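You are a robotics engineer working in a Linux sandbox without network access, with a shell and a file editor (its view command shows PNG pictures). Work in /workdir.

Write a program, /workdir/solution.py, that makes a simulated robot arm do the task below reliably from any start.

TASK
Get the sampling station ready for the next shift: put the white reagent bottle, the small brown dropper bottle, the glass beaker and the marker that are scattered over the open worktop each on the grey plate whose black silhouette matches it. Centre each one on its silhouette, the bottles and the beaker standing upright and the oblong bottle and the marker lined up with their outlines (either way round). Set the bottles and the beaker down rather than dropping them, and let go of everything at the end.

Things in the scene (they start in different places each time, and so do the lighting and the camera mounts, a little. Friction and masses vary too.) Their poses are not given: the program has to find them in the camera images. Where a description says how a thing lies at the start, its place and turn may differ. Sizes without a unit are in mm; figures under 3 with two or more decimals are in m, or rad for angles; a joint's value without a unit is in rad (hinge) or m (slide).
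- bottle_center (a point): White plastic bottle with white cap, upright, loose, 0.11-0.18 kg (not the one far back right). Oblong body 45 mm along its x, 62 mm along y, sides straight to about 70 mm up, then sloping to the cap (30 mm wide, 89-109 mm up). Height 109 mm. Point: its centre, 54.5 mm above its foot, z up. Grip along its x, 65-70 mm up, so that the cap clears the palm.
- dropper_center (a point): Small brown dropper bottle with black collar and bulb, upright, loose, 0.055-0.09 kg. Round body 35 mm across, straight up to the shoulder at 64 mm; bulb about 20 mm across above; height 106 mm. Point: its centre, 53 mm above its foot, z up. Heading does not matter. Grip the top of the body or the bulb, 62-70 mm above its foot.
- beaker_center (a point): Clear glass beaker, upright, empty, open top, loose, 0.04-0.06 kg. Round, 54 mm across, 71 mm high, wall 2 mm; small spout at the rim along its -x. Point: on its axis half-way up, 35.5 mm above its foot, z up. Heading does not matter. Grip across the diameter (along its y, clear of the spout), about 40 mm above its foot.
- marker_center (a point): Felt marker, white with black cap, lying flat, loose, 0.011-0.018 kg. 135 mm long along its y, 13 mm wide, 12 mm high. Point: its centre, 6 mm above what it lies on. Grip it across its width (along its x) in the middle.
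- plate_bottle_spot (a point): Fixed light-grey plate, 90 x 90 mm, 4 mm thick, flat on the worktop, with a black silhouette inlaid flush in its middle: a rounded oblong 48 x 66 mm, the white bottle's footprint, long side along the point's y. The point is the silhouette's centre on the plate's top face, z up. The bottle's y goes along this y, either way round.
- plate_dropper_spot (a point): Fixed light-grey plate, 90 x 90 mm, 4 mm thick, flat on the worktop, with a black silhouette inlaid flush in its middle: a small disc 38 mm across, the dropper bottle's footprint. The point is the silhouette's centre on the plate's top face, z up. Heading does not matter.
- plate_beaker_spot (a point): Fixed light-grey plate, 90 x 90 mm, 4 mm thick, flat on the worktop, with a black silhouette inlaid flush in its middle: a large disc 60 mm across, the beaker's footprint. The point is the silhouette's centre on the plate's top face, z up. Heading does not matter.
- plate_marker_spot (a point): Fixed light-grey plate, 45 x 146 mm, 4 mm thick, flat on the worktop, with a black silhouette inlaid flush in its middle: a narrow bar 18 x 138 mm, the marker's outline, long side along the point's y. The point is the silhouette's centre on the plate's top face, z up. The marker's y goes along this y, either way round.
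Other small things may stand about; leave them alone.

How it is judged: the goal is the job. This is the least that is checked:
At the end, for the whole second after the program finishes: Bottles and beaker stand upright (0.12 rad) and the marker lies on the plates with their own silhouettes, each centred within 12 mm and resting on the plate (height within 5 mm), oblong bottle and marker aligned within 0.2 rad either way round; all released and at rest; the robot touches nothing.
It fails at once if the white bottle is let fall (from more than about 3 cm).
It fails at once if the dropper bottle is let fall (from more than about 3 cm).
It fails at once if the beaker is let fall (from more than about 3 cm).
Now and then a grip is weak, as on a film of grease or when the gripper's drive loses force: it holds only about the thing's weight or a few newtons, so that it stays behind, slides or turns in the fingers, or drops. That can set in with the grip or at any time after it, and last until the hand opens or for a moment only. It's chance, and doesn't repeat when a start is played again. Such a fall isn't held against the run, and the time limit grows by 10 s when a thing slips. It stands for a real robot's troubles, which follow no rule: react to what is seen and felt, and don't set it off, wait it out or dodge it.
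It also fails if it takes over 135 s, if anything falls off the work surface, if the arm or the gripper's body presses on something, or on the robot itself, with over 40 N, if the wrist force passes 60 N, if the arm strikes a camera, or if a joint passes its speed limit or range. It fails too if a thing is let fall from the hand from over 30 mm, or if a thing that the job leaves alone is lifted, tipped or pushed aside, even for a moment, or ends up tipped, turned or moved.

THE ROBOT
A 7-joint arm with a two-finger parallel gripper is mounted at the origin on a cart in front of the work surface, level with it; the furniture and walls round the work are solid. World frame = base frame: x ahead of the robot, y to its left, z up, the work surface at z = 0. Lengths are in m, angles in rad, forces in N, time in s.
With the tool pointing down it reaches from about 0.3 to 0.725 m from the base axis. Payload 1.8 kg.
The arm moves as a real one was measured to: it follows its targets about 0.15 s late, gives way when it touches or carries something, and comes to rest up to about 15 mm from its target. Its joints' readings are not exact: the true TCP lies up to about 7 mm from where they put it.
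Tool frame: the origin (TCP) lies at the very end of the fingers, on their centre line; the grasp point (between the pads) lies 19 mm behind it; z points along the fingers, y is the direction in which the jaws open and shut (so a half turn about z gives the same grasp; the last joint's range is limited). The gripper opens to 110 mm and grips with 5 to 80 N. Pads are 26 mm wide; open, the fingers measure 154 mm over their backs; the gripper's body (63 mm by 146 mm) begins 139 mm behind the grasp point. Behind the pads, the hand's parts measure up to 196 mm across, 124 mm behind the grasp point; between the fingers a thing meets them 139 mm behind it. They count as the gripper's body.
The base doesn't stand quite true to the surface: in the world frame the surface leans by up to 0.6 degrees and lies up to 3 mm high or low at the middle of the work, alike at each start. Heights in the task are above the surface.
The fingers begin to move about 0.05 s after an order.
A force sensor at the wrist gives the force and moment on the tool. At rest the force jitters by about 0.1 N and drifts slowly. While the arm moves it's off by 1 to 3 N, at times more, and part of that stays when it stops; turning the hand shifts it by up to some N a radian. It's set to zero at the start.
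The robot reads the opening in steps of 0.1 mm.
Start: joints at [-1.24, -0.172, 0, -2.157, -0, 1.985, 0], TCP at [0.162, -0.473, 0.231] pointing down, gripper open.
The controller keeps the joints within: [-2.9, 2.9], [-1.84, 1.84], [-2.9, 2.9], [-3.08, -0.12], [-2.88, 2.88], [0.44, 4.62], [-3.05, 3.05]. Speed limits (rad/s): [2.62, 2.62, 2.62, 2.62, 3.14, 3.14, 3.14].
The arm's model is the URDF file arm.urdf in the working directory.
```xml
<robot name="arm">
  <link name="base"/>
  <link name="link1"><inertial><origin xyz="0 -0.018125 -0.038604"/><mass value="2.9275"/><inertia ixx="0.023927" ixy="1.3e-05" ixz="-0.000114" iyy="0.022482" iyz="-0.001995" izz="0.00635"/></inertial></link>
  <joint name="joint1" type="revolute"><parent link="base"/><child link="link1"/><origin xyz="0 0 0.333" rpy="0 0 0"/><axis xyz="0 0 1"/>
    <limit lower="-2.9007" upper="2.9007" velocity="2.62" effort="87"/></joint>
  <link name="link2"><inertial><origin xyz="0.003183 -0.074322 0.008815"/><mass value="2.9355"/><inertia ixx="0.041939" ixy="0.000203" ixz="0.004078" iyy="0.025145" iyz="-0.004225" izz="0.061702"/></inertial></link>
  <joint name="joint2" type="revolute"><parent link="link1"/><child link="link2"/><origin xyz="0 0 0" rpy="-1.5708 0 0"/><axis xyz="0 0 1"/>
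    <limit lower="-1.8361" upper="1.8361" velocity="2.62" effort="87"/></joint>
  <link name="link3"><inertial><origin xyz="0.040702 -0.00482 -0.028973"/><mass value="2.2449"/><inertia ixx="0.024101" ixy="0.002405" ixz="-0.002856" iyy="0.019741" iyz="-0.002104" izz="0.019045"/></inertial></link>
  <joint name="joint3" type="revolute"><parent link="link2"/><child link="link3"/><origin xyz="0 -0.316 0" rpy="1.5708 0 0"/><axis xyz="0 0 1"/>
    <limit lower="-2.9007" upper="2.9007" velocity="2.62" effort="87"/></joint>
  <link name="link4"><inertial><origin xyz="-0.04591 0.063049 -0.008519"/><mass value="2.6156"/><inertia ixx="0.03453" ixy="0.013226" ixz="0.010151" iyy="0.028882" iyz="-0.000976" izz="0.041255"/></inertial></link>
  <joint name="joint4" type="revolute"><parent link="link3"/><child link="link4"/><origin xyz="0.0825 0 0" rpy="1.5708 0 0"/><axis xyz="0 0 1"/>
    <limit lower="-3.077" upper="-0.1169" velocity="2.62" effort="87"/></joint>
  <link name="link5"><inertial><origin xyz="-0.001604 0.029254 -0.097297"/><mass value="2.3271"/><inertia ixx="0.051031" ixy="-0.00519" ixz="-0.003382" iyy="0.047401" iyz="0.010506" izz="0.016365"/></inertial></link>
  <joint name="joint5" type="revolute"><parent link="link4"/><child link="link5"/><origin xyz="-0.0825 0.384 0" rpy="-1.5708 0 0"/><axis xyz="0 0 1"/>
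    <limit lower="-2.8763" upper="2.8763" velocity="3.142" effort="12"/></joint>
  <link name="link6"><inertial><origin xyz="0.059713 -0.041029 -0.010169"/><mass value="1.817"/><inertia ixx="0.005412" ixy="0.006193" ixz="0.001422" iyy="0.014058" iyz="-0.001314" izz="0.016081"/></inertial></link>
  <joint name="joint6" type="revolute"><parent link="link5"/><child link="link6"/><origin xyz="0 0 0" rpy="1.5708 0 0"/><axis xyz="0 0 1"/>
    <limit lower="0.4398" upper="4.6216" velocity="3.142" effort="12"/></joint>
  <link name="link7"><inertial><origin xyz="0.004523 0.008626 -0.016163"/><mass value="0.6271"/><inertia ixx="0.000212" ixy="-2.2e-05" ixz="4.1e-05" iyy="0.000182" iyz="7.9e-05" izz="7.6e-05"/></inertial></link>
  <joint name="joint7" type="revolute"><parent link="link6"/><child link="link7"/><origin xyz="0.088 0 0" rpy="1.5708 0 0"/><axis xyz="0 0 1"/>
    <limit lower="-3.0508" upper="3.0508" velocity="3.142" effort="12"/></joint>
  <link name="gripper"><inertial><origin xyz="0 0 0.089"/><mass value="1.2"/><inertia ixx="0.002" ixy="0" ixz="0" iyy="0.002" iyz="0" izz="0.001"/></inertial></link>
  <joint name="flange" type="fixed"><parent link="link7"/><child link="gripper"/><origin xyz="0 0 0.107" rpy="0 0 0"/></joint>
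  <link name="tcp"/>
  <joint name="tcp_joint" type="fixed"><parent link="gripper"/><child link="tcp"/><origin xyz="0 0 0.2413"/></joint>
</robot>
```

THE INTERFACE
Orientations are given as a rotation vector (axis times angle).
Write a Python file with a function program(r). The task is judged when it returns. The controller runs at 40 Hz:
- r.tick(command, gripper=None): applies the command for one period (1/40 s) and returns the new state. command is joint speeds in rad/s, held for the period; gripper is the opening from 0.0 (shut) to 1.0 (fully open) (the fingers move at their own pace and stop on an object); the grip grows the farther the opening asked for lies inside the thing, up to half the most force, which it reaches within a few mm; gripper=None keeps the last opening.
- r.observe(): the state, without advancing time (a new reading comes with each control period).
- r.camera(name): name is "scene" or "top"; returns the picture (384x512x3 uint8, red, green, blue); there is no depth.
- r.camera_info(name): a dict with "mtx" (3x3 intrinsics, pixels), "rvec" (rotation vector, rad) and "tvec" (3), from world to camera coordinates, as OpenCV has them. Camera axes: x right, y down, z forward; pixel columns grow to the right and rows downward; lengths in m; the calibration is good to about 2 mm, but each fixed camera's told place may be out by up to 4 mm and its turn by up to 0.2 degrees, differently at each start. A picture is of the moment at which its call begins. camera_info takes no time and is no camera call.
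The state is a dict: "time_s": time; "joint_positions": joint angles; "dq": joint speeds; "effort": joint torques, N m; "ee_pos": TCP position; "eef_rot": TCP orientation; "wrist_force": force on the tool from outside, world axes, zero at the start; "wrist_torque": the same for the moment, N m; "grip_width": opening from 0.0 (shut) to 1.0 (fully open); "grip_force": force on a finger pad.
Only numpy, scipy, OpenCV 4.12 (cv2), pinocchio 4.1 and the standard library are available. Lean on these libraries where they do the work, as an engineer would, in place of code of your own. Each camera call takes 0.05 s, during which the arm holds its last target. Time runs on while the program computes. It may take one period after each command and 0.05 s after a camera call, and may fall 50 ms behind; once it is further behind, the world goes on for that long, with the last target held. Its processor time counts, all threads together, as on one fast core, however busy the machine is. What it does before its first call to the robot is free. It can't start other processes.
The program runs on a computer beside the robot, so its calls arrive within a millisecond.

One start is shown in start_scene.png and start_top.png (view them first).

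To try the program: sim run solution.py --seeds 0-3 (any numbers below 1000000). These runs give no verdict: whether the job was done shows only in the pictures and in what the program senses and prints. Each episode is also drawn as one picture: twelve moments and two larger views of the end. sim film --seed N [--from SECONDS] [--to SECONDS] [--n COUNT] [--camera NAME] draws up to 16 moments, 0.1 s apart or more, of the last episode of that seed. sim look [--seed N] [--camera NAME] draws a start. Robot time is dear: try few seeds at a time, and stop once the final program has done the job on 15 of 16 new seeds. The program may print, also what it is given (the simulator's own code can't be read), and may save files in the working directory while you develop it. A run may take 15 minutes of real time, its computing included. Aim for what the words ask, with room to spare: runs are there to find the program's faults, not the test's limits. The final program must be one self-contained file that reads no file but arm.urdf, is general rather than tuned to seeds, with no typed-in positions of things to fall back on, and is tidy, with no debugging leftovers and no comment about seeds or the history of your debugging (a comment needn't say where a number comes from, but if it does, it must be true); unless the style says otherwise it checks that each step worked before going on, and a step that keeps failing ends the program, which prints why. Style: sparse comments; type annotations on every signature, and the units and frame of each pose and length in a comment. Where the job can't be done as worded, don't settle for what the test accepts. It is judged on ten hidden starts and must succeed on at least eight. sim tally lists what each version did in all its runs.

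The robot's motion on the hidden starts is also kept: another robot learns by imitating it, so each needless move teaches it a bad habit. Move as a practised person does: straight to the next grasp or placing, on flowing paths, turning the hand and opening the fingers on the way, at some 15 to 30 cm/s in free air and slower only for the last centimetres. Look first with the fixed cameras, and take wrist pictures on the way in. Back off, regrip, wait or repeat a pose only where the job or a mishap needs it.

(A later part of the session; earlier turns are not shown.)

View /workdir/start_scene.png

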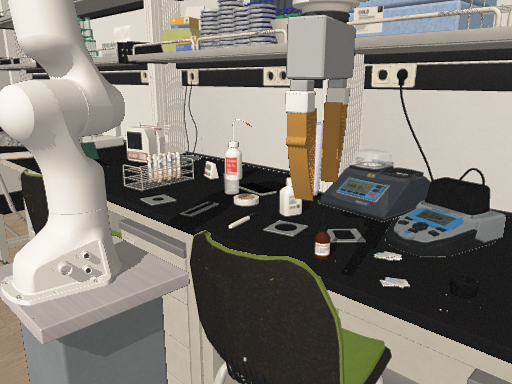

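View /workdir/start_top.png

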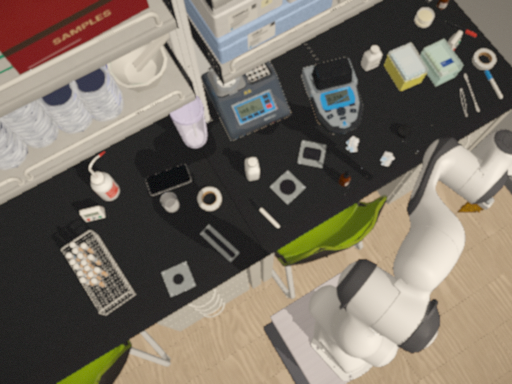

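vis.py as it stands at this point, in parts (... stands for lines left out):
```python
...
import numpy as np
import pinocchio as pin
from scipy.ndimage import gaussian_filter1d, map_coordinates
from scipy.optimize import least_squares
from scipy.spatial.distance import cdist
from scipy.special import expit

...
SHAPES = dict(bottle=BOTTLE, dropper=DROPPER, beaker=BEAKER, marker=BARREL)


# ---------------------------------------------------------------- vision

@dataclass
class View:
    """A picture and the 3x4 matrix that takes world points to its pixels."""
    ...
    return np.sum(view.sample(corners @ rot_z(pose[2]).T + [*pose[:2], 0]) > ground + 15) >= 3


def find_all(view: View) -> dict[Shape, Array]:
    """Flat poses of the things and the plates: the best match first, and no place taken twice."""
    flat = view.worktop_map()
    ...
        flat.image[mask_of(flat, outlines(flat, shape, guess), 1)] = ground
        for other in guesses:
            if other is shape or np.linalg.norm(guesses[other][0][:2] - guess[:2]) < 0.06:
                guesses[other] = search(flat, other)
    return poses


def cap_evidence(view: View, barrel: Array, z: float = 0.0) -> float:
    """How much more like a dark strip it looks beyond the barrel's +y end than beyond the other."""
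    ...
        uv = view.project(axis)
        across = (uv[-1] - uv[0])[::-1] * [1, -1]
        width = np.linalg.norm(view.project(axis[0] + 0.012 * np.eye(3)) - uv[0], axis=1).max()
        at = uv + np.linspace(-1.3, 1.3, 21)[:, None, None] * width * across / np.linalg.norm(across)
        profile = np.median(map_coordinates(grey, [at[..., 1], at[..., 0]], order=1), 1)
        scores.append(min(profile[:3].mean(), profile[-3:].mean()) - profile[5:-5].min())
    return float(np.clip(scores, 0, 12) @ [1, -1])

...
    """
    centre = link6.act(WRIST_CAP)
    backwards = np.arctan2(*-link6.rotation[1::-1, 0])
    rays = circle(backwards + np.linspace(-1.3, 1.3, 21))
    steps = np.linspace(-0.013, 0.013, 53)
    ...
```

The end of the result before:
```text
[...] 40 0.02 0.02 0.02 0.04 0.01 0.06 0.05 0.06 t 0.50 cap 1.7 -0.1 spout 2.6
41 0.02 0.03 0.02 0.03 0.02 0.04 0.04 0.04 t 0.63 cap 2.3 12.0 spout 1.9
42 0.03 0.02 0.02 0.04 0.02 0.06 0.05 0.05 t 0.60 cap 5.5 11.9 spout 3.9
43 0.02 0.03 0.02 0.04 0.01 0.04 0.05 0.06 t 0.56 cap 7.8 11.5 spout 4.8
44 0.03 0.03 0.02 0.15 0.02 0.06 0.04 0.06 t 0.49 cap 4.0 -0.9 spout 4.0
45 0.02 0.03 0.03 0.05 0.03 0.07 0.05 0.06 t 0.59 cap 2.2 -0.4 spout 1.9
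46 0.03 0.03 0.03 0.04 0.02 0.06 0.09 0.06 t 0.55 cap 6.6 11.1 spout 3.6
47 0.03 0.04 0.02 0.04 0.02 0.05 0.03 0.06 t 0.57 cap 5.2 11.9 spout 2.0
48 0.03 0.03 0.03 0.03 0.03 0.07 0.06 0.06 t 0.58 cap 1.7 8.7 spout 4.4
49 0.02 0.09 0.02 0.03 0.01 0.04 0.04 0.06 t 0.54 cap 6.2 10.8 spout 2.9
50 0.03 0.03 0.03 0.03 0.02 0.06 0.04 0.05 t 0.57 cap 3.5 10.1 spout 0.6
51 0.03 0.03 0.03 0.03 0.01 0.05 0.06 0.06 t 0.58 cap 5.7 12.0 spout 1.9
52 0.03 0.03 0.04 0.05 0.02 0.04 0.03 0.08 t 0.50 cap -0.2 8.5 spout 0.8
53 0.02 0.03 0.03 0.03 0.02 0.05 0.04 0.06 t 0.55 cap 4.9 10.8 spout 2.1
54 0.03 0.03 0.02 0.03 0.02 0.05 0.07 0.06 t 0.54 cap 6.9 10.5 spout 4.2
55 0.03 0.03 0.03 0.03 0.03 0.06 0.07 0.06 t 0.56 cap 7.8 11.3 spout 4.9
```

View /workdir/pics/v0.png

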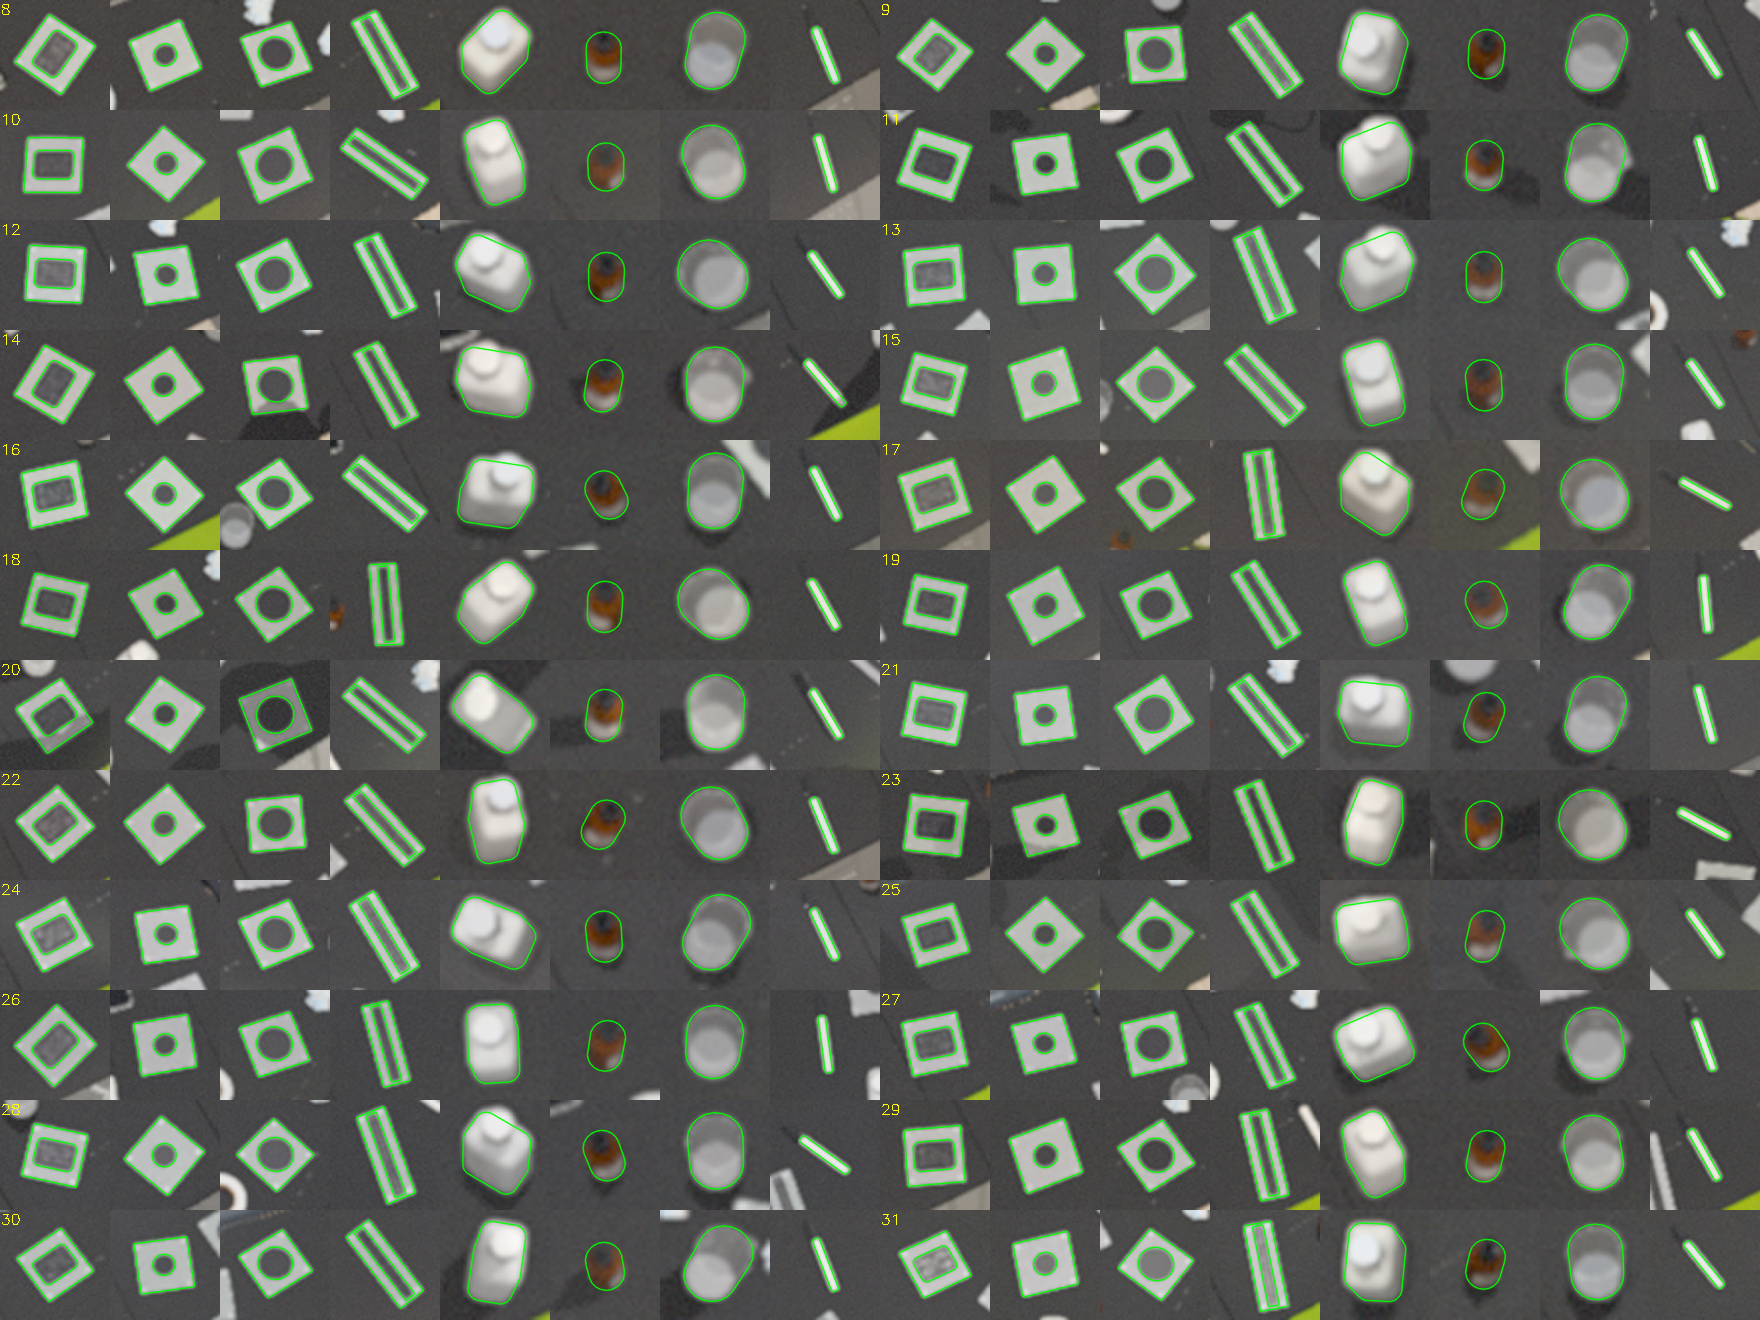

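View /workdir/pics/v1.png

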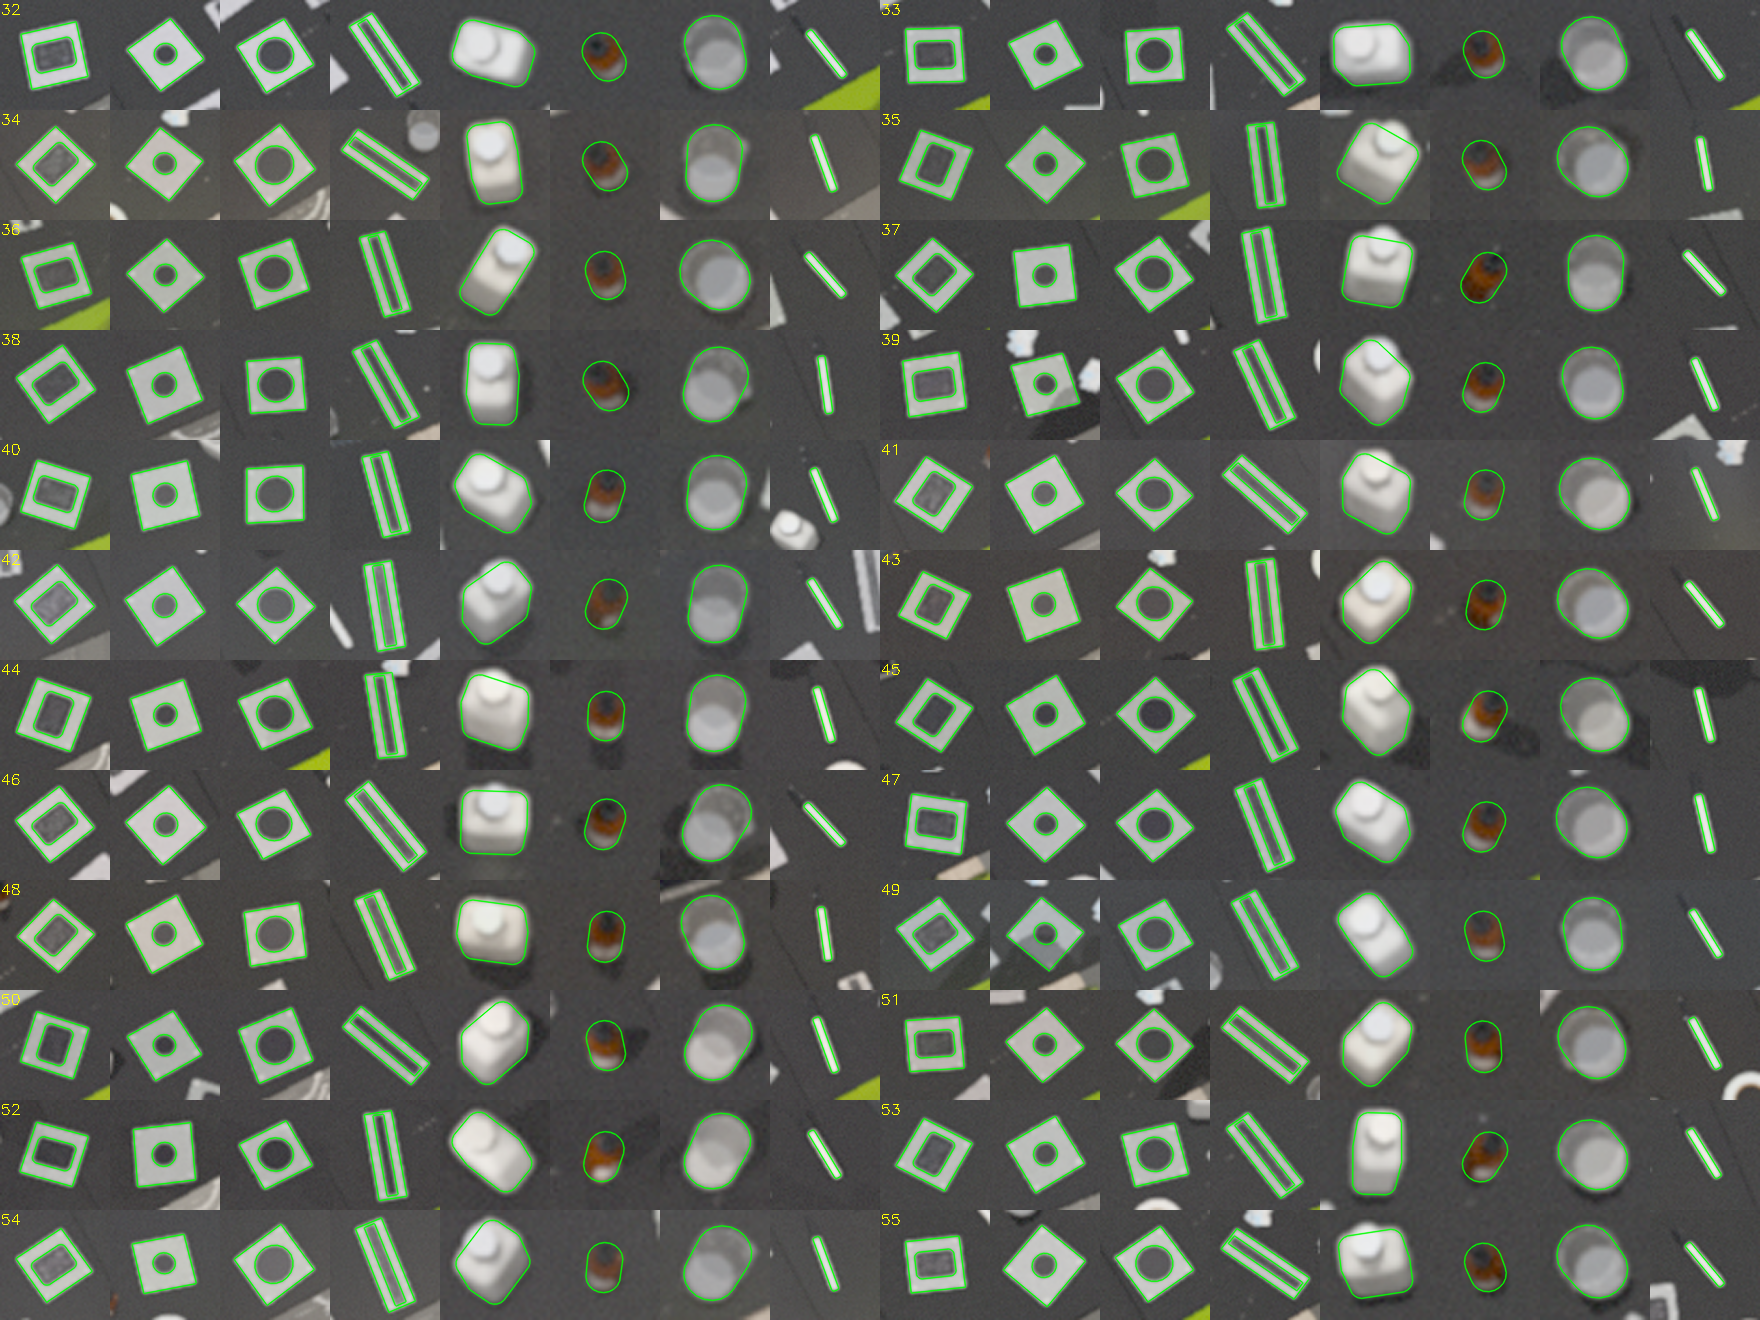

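```bash
cd /workdir; python - <<'E'
s=open('vis.py').read()
s=s.replace("from scipy.optimize import least_squares","from scipy.optimize import least_squares, linear_sum_assignment")
s=s.replace('''                guesses[other] = search(flat, other)
    return poses
''','''                guesses[other] = search(flat, other)
    squares = [PLATES[name] for name in ("bottle", "dropper", "beaker")]
    return poses | match_silhouettes(view, squares, [poses[shape] for shape in squares])
''')
s=s.replace('''def find_all''','''def match_silhouettes(view: View, plates: list[Shape], poses: list[Array]) -> dict[Shape, Array]:
    """Which square plate is where and which way round, by outline alone, as glare can pale the black."""
    errors = np.zeros((len(poses), len(plates), 2))
    for i, pose in enumerate(poses):
        pixels = pixels_near(view, outlines(view, plates[0], pose), -1.5)
        for j, turn in product(range(len(plates)), range(2)):
            error = misfit_of(view, plates[j], pose + [0, 0, turn * np.pi / 2], 0.0, pixels, np.ones((len(pixels), 1)))
            errors[i, j, turn] = np.log(np.mean(error ** 2))
    return {plates[j]: refine(view, plates[j], poses[i] + [0, 0, errors[i, j].argmin() * np.pi / 2])[0]
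            for i, j in zip(*linear_sum_assignment(errors.min(2)))}


def find_all''')
s=s.replace('''

# ---------------------------------------------------------------- vision''','''

def on_its_side(shape: Shape, roll: float = 0.0) -> Shape:
    """A shape lying with its top along +x; the origin is under the middle of its foot."""
    turn = pin.exp3(np.array([0.0, np.pi / 2, 0.0])) @ rot_z(roll)
    lowest = min((points @ turn.T)[:, 2].min() for points, _ in shape.parts)
    parts = [(points @ turn.T - [0, 0, lowest], colour) for points, colour in shape.parts]
    return Shape(parts, 2 * np.pi, shape.clear, shape.tint)


FALLEN = dict(bottle=[on_its_side(BOTTLE), on_its_side(BOTTLE, np.pi / 2)],
              dropper=[on_its_side(DROPPER)], beaker=[on_its_side(BEAKER)], marker=[])


# ---------------------------------------------------------------- vision''')
s=s.replace("np.linspace(-1.3, 1.3, 21)","np.linspace(-1.6, 1.6, 25)").replace("profile[5:-5]","profile[7:-7]")
open('vis.py','w').write(s)

s=open('rest.py').read()
# pitch
s=s.replace('''# A hand pose is (x, y, z, yaw) of the TCP, pointing down; the jaws move at right angles to yaw.


def hand_rotation(yaw: float) -> Array:
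    return rot_z(yaw) @ np.diag([1.0, -1.0, -1.0])
''','''# A hand pose is (x, y, z, yaw, lean) of the TCP. The jaws move at right angles to yaw. At lean 0 the
# fingers point down; a positive lean takes the wrist towards yaw.
UP = np.array([0.0, 0.0, 1.0, 0.0, 0.0])


def hand_rotation(pose: Array) -> Array:
    return rot_z(pose[3]) @ pin.exp3(np.array([0.0, pose[4], 0.0])) @ np.diag([1.0, -1.0, -1.0])


def at_height(pose: Array, z: float) -> Array:
    return pose + (z - pose[2]) * UP
''')
s=s.replace("abs(legs[:, 3]) / TURN_RATE","np.hypot(legs[:, 3], 2 * legs[:, 4]) / TURN_RATE")
s=s.replace("np.arctan2(x_axis[1], x_axis[0])]","np.arctan2(x_axis[1], x_axis[0]), 0.0]").replace("self.stride = np.zeros(4)","self.stride = np.zeros(5)").replace("hand_rotation(pose[3]) @ now","hand_rotation(pose) @ now")
s=s.replace('''        knots = [joints[2], joints[4], joints[5], joints[7] + [0, 0, 0.06], joints[7] - [0, 0, 0.32]]
''','''        knots = [links[k].translation for k in (2, 4, 5)] + [links[7].act(np.array([0, 0, z])) for z in (-0.06, 0.32)]
''').replace("        joints = [frame.translation for frame in self.links(q)]\n","        links = self.links(q)\n")
s=s.replace('''    def set_fingers(''','''    def can_lean(self, waypoints: list[Array]) -> bool:
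        """Whether the leaning hand can pass these poses, clear of joint limits, base, worktop and shelves."""
        q = self.q
        for pose in np.vstack([np.linspace(a, b, 6) for a, b in pairwise([self.pose, *waypoints])]):
            q = self.solve(pose, q, 4)
            links = self.links(q)
            wrist = np.array([links[6].translation, links[7].act(np.array([0, 0, -0.06]))])
            missed = np.linalg.norm(links[7].act(np.array([0, 0, 0.3483])) - pose[:3])
            slack = np.minimum(q - self.model.lowerPositionLimit, self.model.upperPositionLimit - q)
            if (missed > 0.002 or slack.min() < 0.2 or wrist[:, 0].max() > SHELF_X - 0.04
                    or wrist[:, 2].min() < 0.19 or np.hypot(*wrist[:, :2].T).min() < 0.27):
                return False
        return True

    def set_fingers(''')
s=s.replace('SHELF_X = 0.72  # the wrist stays short of the shelves\n','').replace("TURN_RATE = 1.4  # rad/s\n","TURN_RATE = 1.4  # rad/s\nSHELF_X = 0.72  # the wrist stays short of the shelves\n")
s=s.replace('''    lift: float  # straight up before it is moved sideways
''','''    slide: float  # how far it can slide down between the pads

    @property
    def lift(self) -> float:
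        """How far it goes straight up before it moves sideways."""
        return float(np.clip(self.slide + 0.02, CLEARANCE, 0.055))
''').replace("0.036, 0.045)","0.036, 0.025)").replace("0.018, 0.040)","0.018, 0.020)").replace("0.032, 0.055)","0.032, 0.050)").replace("0.068, 0.030)","0.068, 0.010)")
s=s.replace('''def solid(name: str, pose: Array) -> Array:
    """Points on the surface of a thing standing at a flat pose."""''','''def solid(name: str, pose: Array, fallen: Shape | None = None) -> Array:
    """Points on the surface of a thing at a flat pose."""''').replace("for p, _ in SHAPES[name].parts])[::2]","for p, _ in (fallen or SHAPES[name]).parts])[::2]")
s=s.replace('''    local = (obstacles - hand[:3]) @ rot_z(hand[3])
    local = local[local[:, 2] > -0.012]
    back = opening / 2 + np.clip(0.008 + 0.45 * local[:, 2], 0.008, 0.045)
    gaps = np.hypot(np.maximum(abs(local[:, 0]) - 0.018, 0), np.maximum(abs(local[:, 1]) - back, 0))
    return float(gaps.min(initial=1.0))
''','''    x, y, z = ((obstacles - hand[:3]) @ hand_rotation(hand)).T
    half_x = np.where(z < -0.14, 0.045, 0.018)
    half_y = opening / 2 + np.clip(0.008 - 0.45 * z, 0.008, 0.045)
    gaps = np.hypot(np.maximum(abs(x) - half_x, 0), np.maximum(abs(y) - half_y, 0))
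    return float(gaps[z < 0.012].min(initial=1.0))
''')
s=s.replace("    placed: bool = False\n","    fallen: Shape | None = None  # its shape if it lies on its side\n    placed: bool = False\n")
s=s.replace("np.r_[xy, grip.tip, yaw]","np.r_[xy, grip.tip, yaw, 0]").replace("grip.tip, picks[i]]","grip.tip, picks[i], 0]").replace("PLATE_TOP, places[j]]","PLATE_TOP, places[j], 0]")
s=s.replace("pick + [0, 0, grip.lift, 0], place + [0, 0, CLEARANCE + 0.005, 0]","pick + grip.lift * UP, place + (CLEARANCE + 0.005) * UP")
s=s.replace("self.offset = np.zeros(4)","self.offset = np.zeros(5)").replace("thing, np.zeros(4), others","thing, np.zeros(5), others").replace("np.r_[found, 0, 0]","np.r_[found, 0, 0, 0]")
s=s.replace("[solid(name, thing.plate if name in moved else thing.pose)\n                                           for","[solid(name, thing.plate) if name in moved else solid(name, thing.pose, thing.fallen)\n                                           for")
s=s.replace("[goal + [0, 0, 0.015, 0], goal - [0, 0, 0.016, 0]]","[goal + 0.015 * UP, goal - 0.016 * UP]")
s=s.replace("np.r_[arm.pose[:2], z + (0.0015 if z < 0.015 else 0), arm.pose[3]]","at_height(arm.pose, z + (0.0015 if z < 0.015 else 0))")
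s=s.replace("0.16, yaw]","0.16, yaw, 0]").replace("np.r_[pick[:2], grip.height + CLEARANCE, pick[3]]","at_height(pick, grip.height + CLEARANCE)").replace("pick + [0, 0, 0.003, 0]","pick + 0.003 * UP")
s=s.replace('np.r_[arm.state["ee_pos"], arm.pose[3]]','np.r_[arm.state["ee_pos"], arm.pose[3:]]').replace("height + PLATE_TOP, place[3]]","height + PLATE_TOP, place[3:]]").replace("pick + [0, 0, self.support(pick[:2]), 0]","pick + self.support(pick[:2]) * UP").replace("np.r_[arm.pose[:2], z, arm.pose[3]]","at_height(arm.pose, z)")
s=s.replace('''            thing.placed = True
''','''            if self.hand[2] > goal[2] + GRIPS[name].slide + 0.008:
                others = np.vstack([others, disc(0.06, 0.1) + [*goal[:2], 0], np.r_[goal[:2], 0.1]])
                arm.follow([arm.pose + 0.02 * UP], [DESCENT], 0.25)
                raise Mishap("something is on its plate")
            thing.placed = True
''')
a=s.index("    def put_down");b=s.index("    # ------------------------------------------------------------ checking")
s=s[:a]+'''    def free_spots(self, near: Array, radius: float, obstacles: Array) -> Array:
        """Places (x, y) on the worktop with this much room round them, the nearest first."""
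        spots = near + np.array(sorted(product(np.arange(-16, 17) * 0.015, repeat=2), key=np.linalg.norm))
        inside = (spots > WORKTOP[0] + 0.04).all(1) & (spots < WORKTOP[1] - 0.05).all(1)
        spots = spots[inside & (cKDTree(obstacles[:, :2]).query(spots)[0] > radius)]
        if not len(spots):
            raise StepFailed("there is no free place on the worktop")
        return spots

    def put_down(self, name: str, height: float, obstacles: Array) -> None:
        """Lower a thing that is still between the fingers on to the nearest free place.

        `height` is the TCP's when the thing, as first gripped, stands on the worktop.
        """
        grip, above = GRIPS[name], self.hand
        if self.arm.width > 0.004:
            if above[2] > height + 0.02:
                above[:2] = self.free_spots(above[:2], max(grip.radius, grip.width / 2 + 0.03), obstacles)[0]
            self.lower(above, height + self.support(above[:2]) - 0.005)

    def lower(self, above: Array, lowest: float) -> None:
        """Go to a pose and down from there until something is felt or the TCP is at its lowest."""
        arm = self.arm
        points = [self.hand, above, at_height(above, min(above[2], lowest + 0.025)), at_height(above, lowest)]
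        forces = [arm.state["wrist_force"][2]] * 10
        for pose in timed(points, [DESCENT, 0.09, 0.04], 0.25):
            arm.step(pose - self.offset)
            forces.append(arm.state["wrist_force"][2])
            if arm.width < 0.004:
                return arm.brake()
            if forces[-1] - np.median(forces[-10:-3]) > 4.0:
                return self.ease_off()

    # ------------------------------------------------------------ a thing that has fallen over

    def plan_righting(self, name: str, width: float) -> tuple[Array, Array]:
        """Hand poses for gripping a fallen thing and for putting it down again.

        The hand leans one way to grip and the other way to set it on its foot. Where the arm cannot
        lean so, the thing is only turned to lie across the arm, with more room round it.
        """
        thing, others = self.things[name], self.obstacles(name)
        point = thing.pose[:2] + FALLEN_GRIP * rot_z(thing.pose[2])[:2, 0]
        yaw = self.hand[3] + wrap(thing.pose[2] - self.hand[3])
        sense = np.sign(np.cos(yaw - thing.pose[2]))

        def works(poses: list[Array]) -> bool:
            return (all(finger_gap(p, width + JAW_ROOM, others) > 0.01 for p in poses)
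                    and self.arm.can_lean([w for p in poses for w in (p + 0.1 * UP, p, p + 0.1 * UP)]))

        def stand(xy: Array, yaw: float, lean: float) -> Array:
            return np.r_[xy, FALLEN_GRIP + self.support(xy), yaw, lean - np.sign(lean) * np.pi / 2]

        spots = self.free_spots(point, 0.09, others)
        spots = [xy for xy in spots[::4] if not any(self.support(xy + d) for d in disc(0.06, 0)[::2, :2])]
        turns = sorted(np.arange(-6, 7) * np.pi / 12, key=abs)
        for lean in sense * np.array([0.8, 0.55]):
            pick = np.r_[point, 0.012, yaw, lean]
            if works([pick]):
                for xy, turn in product(spots[:12], turns):
                    if works([pick, stand(xy, yaw + turn, lean)]):
                        return pick, stand(xy, yaw + turn, lean)
        pick = np.r_[point, 0.002, yaw, 0]
        for xy, half in product(spots, (0, -np.pi, np.pi)):
            across = yaw + wrap(np.arctan2(xy[1], xy[0]) + np.pi / 2 - yaw) + half
            if works([np.r_[xy, 0.012, across, sense * 0.8], stand(xy, across, sense * 0.8)]):
                return pick, np.r_[xy, 0.002, across, 0]
        raise StepFailed(f"the {name} has fallen over and there is no room to stand it up")

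    def right(self, name: str) -> None:
        """Stand a fallen thing on its foot, or lay it where that can be done."""
        arm, thing = self.arm, self.things[name]
        width = np.ptp(thing.fallen.parts[0][0][:, 1])
        pick, place = self.plan_righting(name, width)
        arm.set_fingers(width + JAW_ROOM, 0.06)
        path = self.free_route(at_height(pick, 0.14))
        arm.follow([*(path - self.offset), at_height(pick, 0.07) - self.offset], [CRUISE] * len(path) + [DESCENT])
        self.lower(self.hand, pick[2] - 0.01)
        if arm.close() and arm.width > width - 0.012:
            line = np.linspace(pick[:2], place[:2], 10)
            others = self.obstacles(name)
            z = 0.085 + others[cdist(others[:, :2], line).min(1) < 0.09, 2].max(initial=0)
            arm.follow([at_height(p, z) - self.offset for p in (pick, place)], [DESCENT, DESCENT])
            self.lower(self.hand, place[2] - 0.012)
            thing.pose = np.r_[place[:2], thing.pose[2] + place[3] - pick[3]]
        arm.open(width + JAW_ROOM)
        self.exit_height = 0.15
        arm.follow([at_height(arm.pose, 0.15), at_height(arm.pose, 0.17) * [1, 1, 1, 1, 0]], [DESCENT, DESCENT])

'''+s[b:]
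s=s.replace("MOST_TRIES = 4\n","FALLEN_GRIP = 0.032  # from the foot of a fallen thing to the fingertips\nMOST_TRIES = 5\n")
s=s.replace("guess: Array, shape: Shape | None = None)","guess: Array)")
a=s.index("        guess = search(flat, SHAPES[name])[0]");b=s.index("        for other in self.things.values():")
s=s[:a]+'''        starts = [(SHAPES[name], seen_pose(name, thing.pose))]
        starts += [(shape, search(flat, shape)[0]) for shape in (SHAPES[name], *FALLEN[name])]
        fits = [(shape, *refine(view, shape, guess, self.support(guess[:2]))) for shape, guess in starts]
        pixels = np.unique(np.vstack([pixels_near(view, outlines(view, s, p), 3) for s, p, _ in fits]), axis=0)
        behind = backdrop(view, SHAPES[name], pixels)[:, :1]
        errors = [np.mean(misfit_of(view, s, p, self.support(p[:2]), pixels, behind) ** 2) for s, p, _ in fits]
        print("   relocate", name, [(f[1].round(3).tolist(), round(f[2], 2), round(e)) for f, e in zip(fits, errors)])  #DBG
        shape, pose, misfit = fits[np.argmin(errors)]
        if misfit > 2 * GOOD_FIT:
            return False
        thing.fallen = None if shape is SHAPES[name] else shape
        if not thing.fallen:
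            pose = self.sight(name, pose)[0]
            if name == "beaker":
                pose[2] = spout_heading(view, pose) if not self.support(pose[:2]) else thing.pose[2]
        thing.pose = pose
        thing.placed = thing.checked = not thing.fallen and self.on_plate(name, pose)
        return True

    def recover(self, name: str) -> None:
        """Take a clear look at a thing that is in doubt, and stand it up if it has fallen over."""
        thing = self.things[name]
        while True:
            thing.tries += 1
            if thing.tries > MOST_TRIES:
                raise StepFailed(f"the {name} is not on its plate after {MOST_TRIES} tries")
            self.stand_clear([thing.pose[:2]], 0.16)
            if not self.relocate(name):
                self.stand_clear([np.r_[0.5, y] for y in np.linspace(-0.3, 0.3, 5)], 0.12)
                if not self.relocate(name):
                    raise StepFailed(f"the {name} is not to be seen")
            if not thing.fallen:
                break
            print(f"{name}: it has fallen over")
            self.right(name)
'''+s[b:]
s=s.replace('''    def relocate(self, name: str) -> None:
        """Find a thing anew in the last picture, going by what differs from the bare worktop."""''','''    def relocate(self, name: str) -> bool:
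        """Find a thing anew, standing or lying, by what differs from the bare worktop in the last picture."""''')
open('rest.py','w').write(s)
s=open('vis.py').read().replace("from scipy.spatial.distance","from scipy.spatial import cKDTree\nfrom scipy.spatial.distance");open('vis.py','w').write(s)
E
python tv.py 0 56 | cut -d' ' -f1,2-4,11-14 | paste - - - ; python mock.py 0 2
cat > drop.txt <<'E'

_travel=Job.travel;_carry=Job.carry
def carry(self,name,place):
    if name in DROP and not getattr(self,'dropped',0):
        self.dropped=1;rb=self.arm.robot;tick=rb.tick;n=[0];p0=self.arm.pose.copy();far=0.45*np.linalg.norm(place[:2]-p0[:2])
        def t(c,g=None):
            if np.linalg.norm(self.arm.pose[:2]-p0[:2])>far or n[0]: n[0]+=1
            return tick(c,(GRIPS[name].width+.008)/.11 if 0<n[0]<8 else g)
        rb.tick=t
    return _carry(self,name,place)
Job.carry=carry
_pd=Job.put_down
def pd(self,*a): self.arm.hold(.3);return _pd(self,*a)
Job.put_down=pd
E
cat > godrop.sh <<'E'
(cat vis.py rest.py; echo "DROP='$2'"; cat drop.txt wrap.txt) > dev.py
sim run dev.py --seeds $1 > out.txt; python ren2.py < out.txt; grep -v -e KEY -e offset out.txt
E
```

```bash
cd /workdir; bash godrop.sh 0 beaker; bash godrop.sh 6 dropper; bash godrop.sh 16 bottle
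```

```text
0 0.02 0.03 0.03 0.61 cap 2.6 11.8	1 0.02 0.02 0.02 0.67 cap 8.5 9.5	2 0.03 0.03 0.02 0.57 cap 2.3 10.2
3 0.03 0.03 0.02 0.58 cap 6.9 12.0	4 0.03 0.03 0.03 0.61 cap 5.7 6.4	5 0.03 0.03 0.03 0.62 cap 3.7 11.9
6 0.03 0.03 0.03 0.59 cap 5.0 10.6	7 0.03 0.03 0.03 0.57 cap 5.6 10.6	8 0.03 0.03 0.03 0.60 cap 6.8 6.6
9 0.02 0.03 0.03 0.48 cap 8.5 12.0	10 0.03 0.02 0.03 0.59 cap 5.1 1.1	11 0.03 0.03 0.03 0.55 cap 5.0 12.0
12 0.03 0.03 0.03 0.58 cap 9.2 10.0	13 0.03 0.03 0.02 0.53 cap 5.7 10.8	14 0.03 0.03 0.10 0.67 cap 10.6 0.6
15 0.03 0.02 0.02 0.56 cap 6.8 -1.4	16 0.03 0.03 0.03 0.58 cap 8.6 12.0	17 0.02 0.02 0.02 0.59 cap 8.8 9.2
18 0.02 0.02 0.02 0.53 cap 4.0 11.5	19 0.02 0.02 0.02 0.63 cap 6.1 12.0	20 0.08 0.03 0.09 0.60 cap 4.1 5.1
21 0.03 0.03 0.03 0.58 cap 5.5 12.0	22 0.03 0.03 0.03 0.51 cap 6.2 12.0	23 0.04 0.05 0.04 0.63 cap 3.2 12.0
24 0.03 0.03 0.03 0.49 cap 6.1 11.7	25 0.02 0.02 0.02 0.50 cap 4.7 10.3	26 0.03 0.03 0.02 0.60 cap 4.1 4.4
27 0.03 0.02 0.03 0.60 cap 11.7 11.4	28 0.03 0.03 0.02 0.57 cap 9.7 10.0	29 0.03 0.03 0.02 0.55 cap 8.6 12.0
30 0.02 0.03 0.02 0.55 cap 4.9 10.3	31 0.04 0.03 0.02 0.57 cap 10.2 11.6	32 0.03 0.03 0.03 0.66 cap 12.0 0.0
33 0.03 0.03 0.03 0.46 cap 8.7 9.2	34 0.02 0.02 0.02 0.63 cap 5.8 12.0	35 0.02 0.02 0.02 0.53 cap 4.9 11.7
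36 0.02 0.02 0.02 0.57 cap 2.8 11.5	37 0.03 0.03 0.03 0.61 cap 5.9 11.9	38 0.03 0.03 0.02 0.55 cap 3.7 6.8
39 0.03 0.07 0.03 0.59 cap 5.8 10.3	40 0.02 0.02 0.02 0.53 cap 1.3 0.0	41 0.02 0.03 0.02 0.54 cap 2.6 12.0
42 0.03 0.02 0.02 0.60 cap 6.1 11.8	43 0.02 0.03 0.02 0.55 cap 7.8 12.0	44 0.03 0.03 0.02 0.55 cap 3.8 3.3
45 0.02 0.03 0.03 0.61 cap 0.1 -0.3	46 0.03 0.03 0.03 0.58 cap 9.8 9.8	47 0.03 0.04 0.02 0.57 cap 5.9 11.9
48 0.03 0.03 0.03 0.61 cap 2.6 5.5	49 0.02 0.09 0.02 0.56 cap 8.5 11.0	50 0.03 0.03 0.03 0.59 cap 4.8 12.0
51 0.03 0.03 0.03 0.59 cap 5.5 12.0	52 0.03 0.03 0.04 0.52 cap 0.0 9.6	53 0.02 0.03 0.03 0.62 cap 6.0 10.0
54 0.03 0.03 0.02 0.59 cap 6.3 10.2	55 0.03 0.03 0.03 0.55 cap 11.1 11.6	
0 ['beaker', 'dropper', 'bottle', 'marker'] 0.69 0.11 4.7
    beaker 0.3 [ 0.39 -0.33  0.02 -1.33  0.  ] [ 0.45  0.32  0.03 -1.33  0.  ] carry foot 0.077 gap 0.071 0.096
    dropper 0.2 [ 0.57  0.    0.04 -1.33  0.  ] [ 0.42 -0.17  0.05 -1.33  0.  ] carry foot 0.062 gap 0.155 0.095
    bottle 0.9 [ 0.57 -0.25  0.05 -1.93  0.  ] [ 0.59  0.18  0.05 -2.35  0.  ] carry foot 0.072 gap 0.09 0.119
    marker 0.9 [ 0.47 -0.02  0.   -0.34  0.  ] [ 0.43  0.14  0.   -0.26  0.  ] carry foot 0.052 gap 0.08 0.094
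1 ['marker', 'dropper', 'bottle', 'beaker'] 0.77 0.14 4.6
    marker 0.6 [ 0.44 -0.32  0.   -0.46  0.  ] [ 0.59  0.16  0.   -0.04  0.  ] carry foot 0.065 gap 0.049 0.06
    dropper 0.1 [ 0.43  0.17  0.04 -0.04  0.  ] [ 0.42 -0.06  0.05 -0.04  0.  ] carry foot 0.063 gap 0.104 0.128
    bottle 1.3 [ 0.59 -0.07  0.05  0.97  0.  ] [0.48 0.4  0.05 2.29 0.  ] carry foot 0.072 gap 0.068 0.052
    beaker 0.6 [0.55 0.3  0.02 1.71 0.  ] [ 0.46 -0.2   0.03  1.71  0.  ] carry foot 0.077 gap 0.053 0.066
```

```text
seed 0: ran (40.26 s, 0.48 s of it while the program computed)
  peaks (forces smoothed over 0.04 s; joint_speed as a share of its limit): {'wrist_N': 19.68, 'joint_speed': 0.55}
  printed:
       t 3.2 grip beaker w 50.2 f 40.0 at [ 391.8 -334.7   19.5] [ 0.9 -1.2 -1.5]
       t 5.1 SLIP w 52.0 f 39.0 at [419.    8.8  96.1]
    beaker: the grip gave way; gripping it anew
       t 7.6 grip beaker w 46.9 f 38.9 at [421.4  52.6  18.1] [ 0.2  0.5 -2.9]
       t 10.1 down beaker w 46.8 f 38.9 err [-0.4  0.7 -0.9]
       check beaker [  3.4 -21.9] 0.045 0.381 False
       t 14.0 grip dropper w 29.6 f 40.0 at [565.3   2.1  42.7] [ 0.3 -0.2 -0.3]
       t 16.3 down dropper w 29.6 f 40.0 err [ 0.5 -0.4 -0.6]
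       check beaker [  3.4 -21.9] 0.044 0.381 False
       t 19.5 grip bottle w 42.1 f 39.5 at [ 566.  -248.9   47.3] [ 0.1 -0.7  0.3]
       t 22.5 down bottle w 42.1 f 39.6 err [-1.2  0.2 -0.3]
       check bottle [-3.3  0. ] 0.012 -0.023 True
       check beaker [  3.4 -22. ] 0.045 0.381 False
       t 26.7 grip marker w 9.9 f 40.0 at [470.3 -24.8   5. ] [ 1.2 -0.2 -0. ]
       t 28.8 down marker w 9.9 f 40.0 err [ 0.2 -0.3 -0.2]
       check dropper [-3.   0.5] 0.069 -0.18 True
       check beaker [  3.4 -21.9] 0.046 0.381 False
       check marker [-1.2 -1.1] 0.013 -0.02 True
       relocate beaker [([0.451, 0.299, 4.7], 0.04, 107), ([0.451, 0.299, 0.0], 0.05, 107), ([0.432, 0.295, 0.229], 0.16, 207)]
       t 35.3 grip beaker w 50.9 f 40.0 at [449.8 300.2  24.3] [ 0.1 -0.  -0.7]
       t 36.9 down beaker w 50.9 f 39.9 err [ 1.2 -0.1  0.3]
       check beaker [-0.9 -1. ] 0.036 0.381 True
    All four things are on their plates.
seed 0 drawn, picture: /workdir/pics/film_78_0.png
1 run
seed 6: ran (59.5 s, 0.75 s of it while the program computed)
  peaks (forces smoothed over 0.04 s; joint_speed as a share of its limit): {'wrist_N': 10.91, 'joint_speed': 0.62}
  printed:
       t 3.2 grip dropper w 29.6 f 40.0 at [ 433.7 -406.9   41. ] [ 0.5 -1.1 -2. ]
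       t 4.8 SLIP w 26.0 f 0.0 at [ 551.9 -194.5  111.6]
    dropper: the grip gave way
       t 5.8
       relocate dropper [([0.542, -0.169, 0.0], 0.62, 310), ([0.562, -0.057, 0.0], 0.22, 136), ([0.518, -0.06, 0.191], 0.14, 27)]
    dropper: it has fallen over
       relocate dropper [([0.462, -0.114, 1.329], 0.42, 152), ([0.466, -0.106, 0.0], 0.34, 148), ([0.449, -0.145, 1.351], 0.1, 32)]
    dropper: it has fallen over
       relocate dropper [([0.454, -0.12, 1.351], 0.13, 9), ([0.454, -0.12, 0.0], 0.13, 9), ([0.486, -0.148, 2.37], 0.44, 26)]
       t 35.1 grip dropper w 29.5 f 40.0 at [ 455.2 -119.1   42. ] [ 1.6  0.6 -1. ]
       t 37.3 down dropper w 29.5 f 40.0 err [0.2 0.2 2.1]
       check dropper [1.3 0.3] 0.063 1.485 True
       t 41.0 grip beaker w 50.9 f 40.0 at [474.8 217.5  19.9] [-0.1  0.4 -1.1]
       t 44.0 down beaker w 50.9 f 40.0 err [0.4 0.5 1.4]
       t 47.6 grip marker w 9.9 f 40.0 at [463.2 -15.5   5. ] [0.8 0.3 0.3]
       t 50.5 down marker w 9.9 f 40.0 err [0.5 1.3 0.7]
       check beaker [ 1.1 -0.4] 0.035 0.879 True
       t 53.9 grip bottle w 41.8 f 39.7 at [557.6 313.7  47. ] [ 0.1 -0.4  0. ]
       t 55.9 down bottle w 41.7 f 39.8 err [-1.3  0.4  0.1]
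       check bottle [-4.1  2.1] 0.027 -0.021 True
       check marker [-2.8 -0.9] 0.016 -0.015 True
    All four things are on their plates.
seed 6 drawn, picture: /workdir/pics/film_79_6.png
1 run
seed 16: ran (36.49 s, 0.97 s of it while the program computed)
  peaks (forces smoothed over 0.04 s; joint_speed as a share of its limit): {'wrist_N': 10.11, 'joint_speed': 0.56}
  printed:
       t 3.1 grip bottle w 42.2 f 39.5 at [ 406.9 -328.    45. ] [ 0.2 -0.5 -2. ]
       t 5.1 SLIP w 36.0 f 0.0 at [416.7  33.8 117.4]
    bottle: the grip gave way
       t 6.1833
       relocate bottle [([0.402, 0.003, 3.054], 0.01, 75), ([0.402, 0.003, -0.061], 0.01, 76), ([0.356, 0.025, 5.87], 0.12, 401), ([0.379, 0.055, 5.234], 0.11, 513)]
       t 11.2 grip bottle w 42.6 f 39.3 at [405.5   4.9  46.1] [ 0.1  0.1 -0.9]
       t 14.8 down bottle w 42.6 f 39.3 err [ -1.6   0.8 -15.5]
       check bottle [-4.   2.7] 0.019 0.011 True
       t 19.1 grip marker w 9.9 f 40.0 at [444.6 169.9   4.4] [1.3 0.2 0.2]
       t 21.1 down marker w 9.9 f 40.0 err [ 0.8 -0.   2.3]
       t 24.2 grip dropper w 29.5 f 40.0 at [554.4 278.2  43. ] [-0.2  0.3 -0. ]
       t 27.3 down dropper w 29.5 f 40.0 err [-0.4  0.7 -0.5]
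       check marker [ 0.1 -0.7] 0.022 -0.014 True
       t 30.8 grip beaker w 51.0 f 40.0 at [584.6 -99.8  21. ] [ 0.2  0.4 -0. ]
       t 32.7 down beaker w 51.0 f 40.0 err [0.4 0.3 1.1]
       check dropper [-1.4  3. ] 0.077 1.291 True
       check beaker [-1.6  2.7] 0.026 0.035 True
    All four things are on their plates.
seed 16 drawn, picture: /workdir/pics/film_80_16.png
1 run
```

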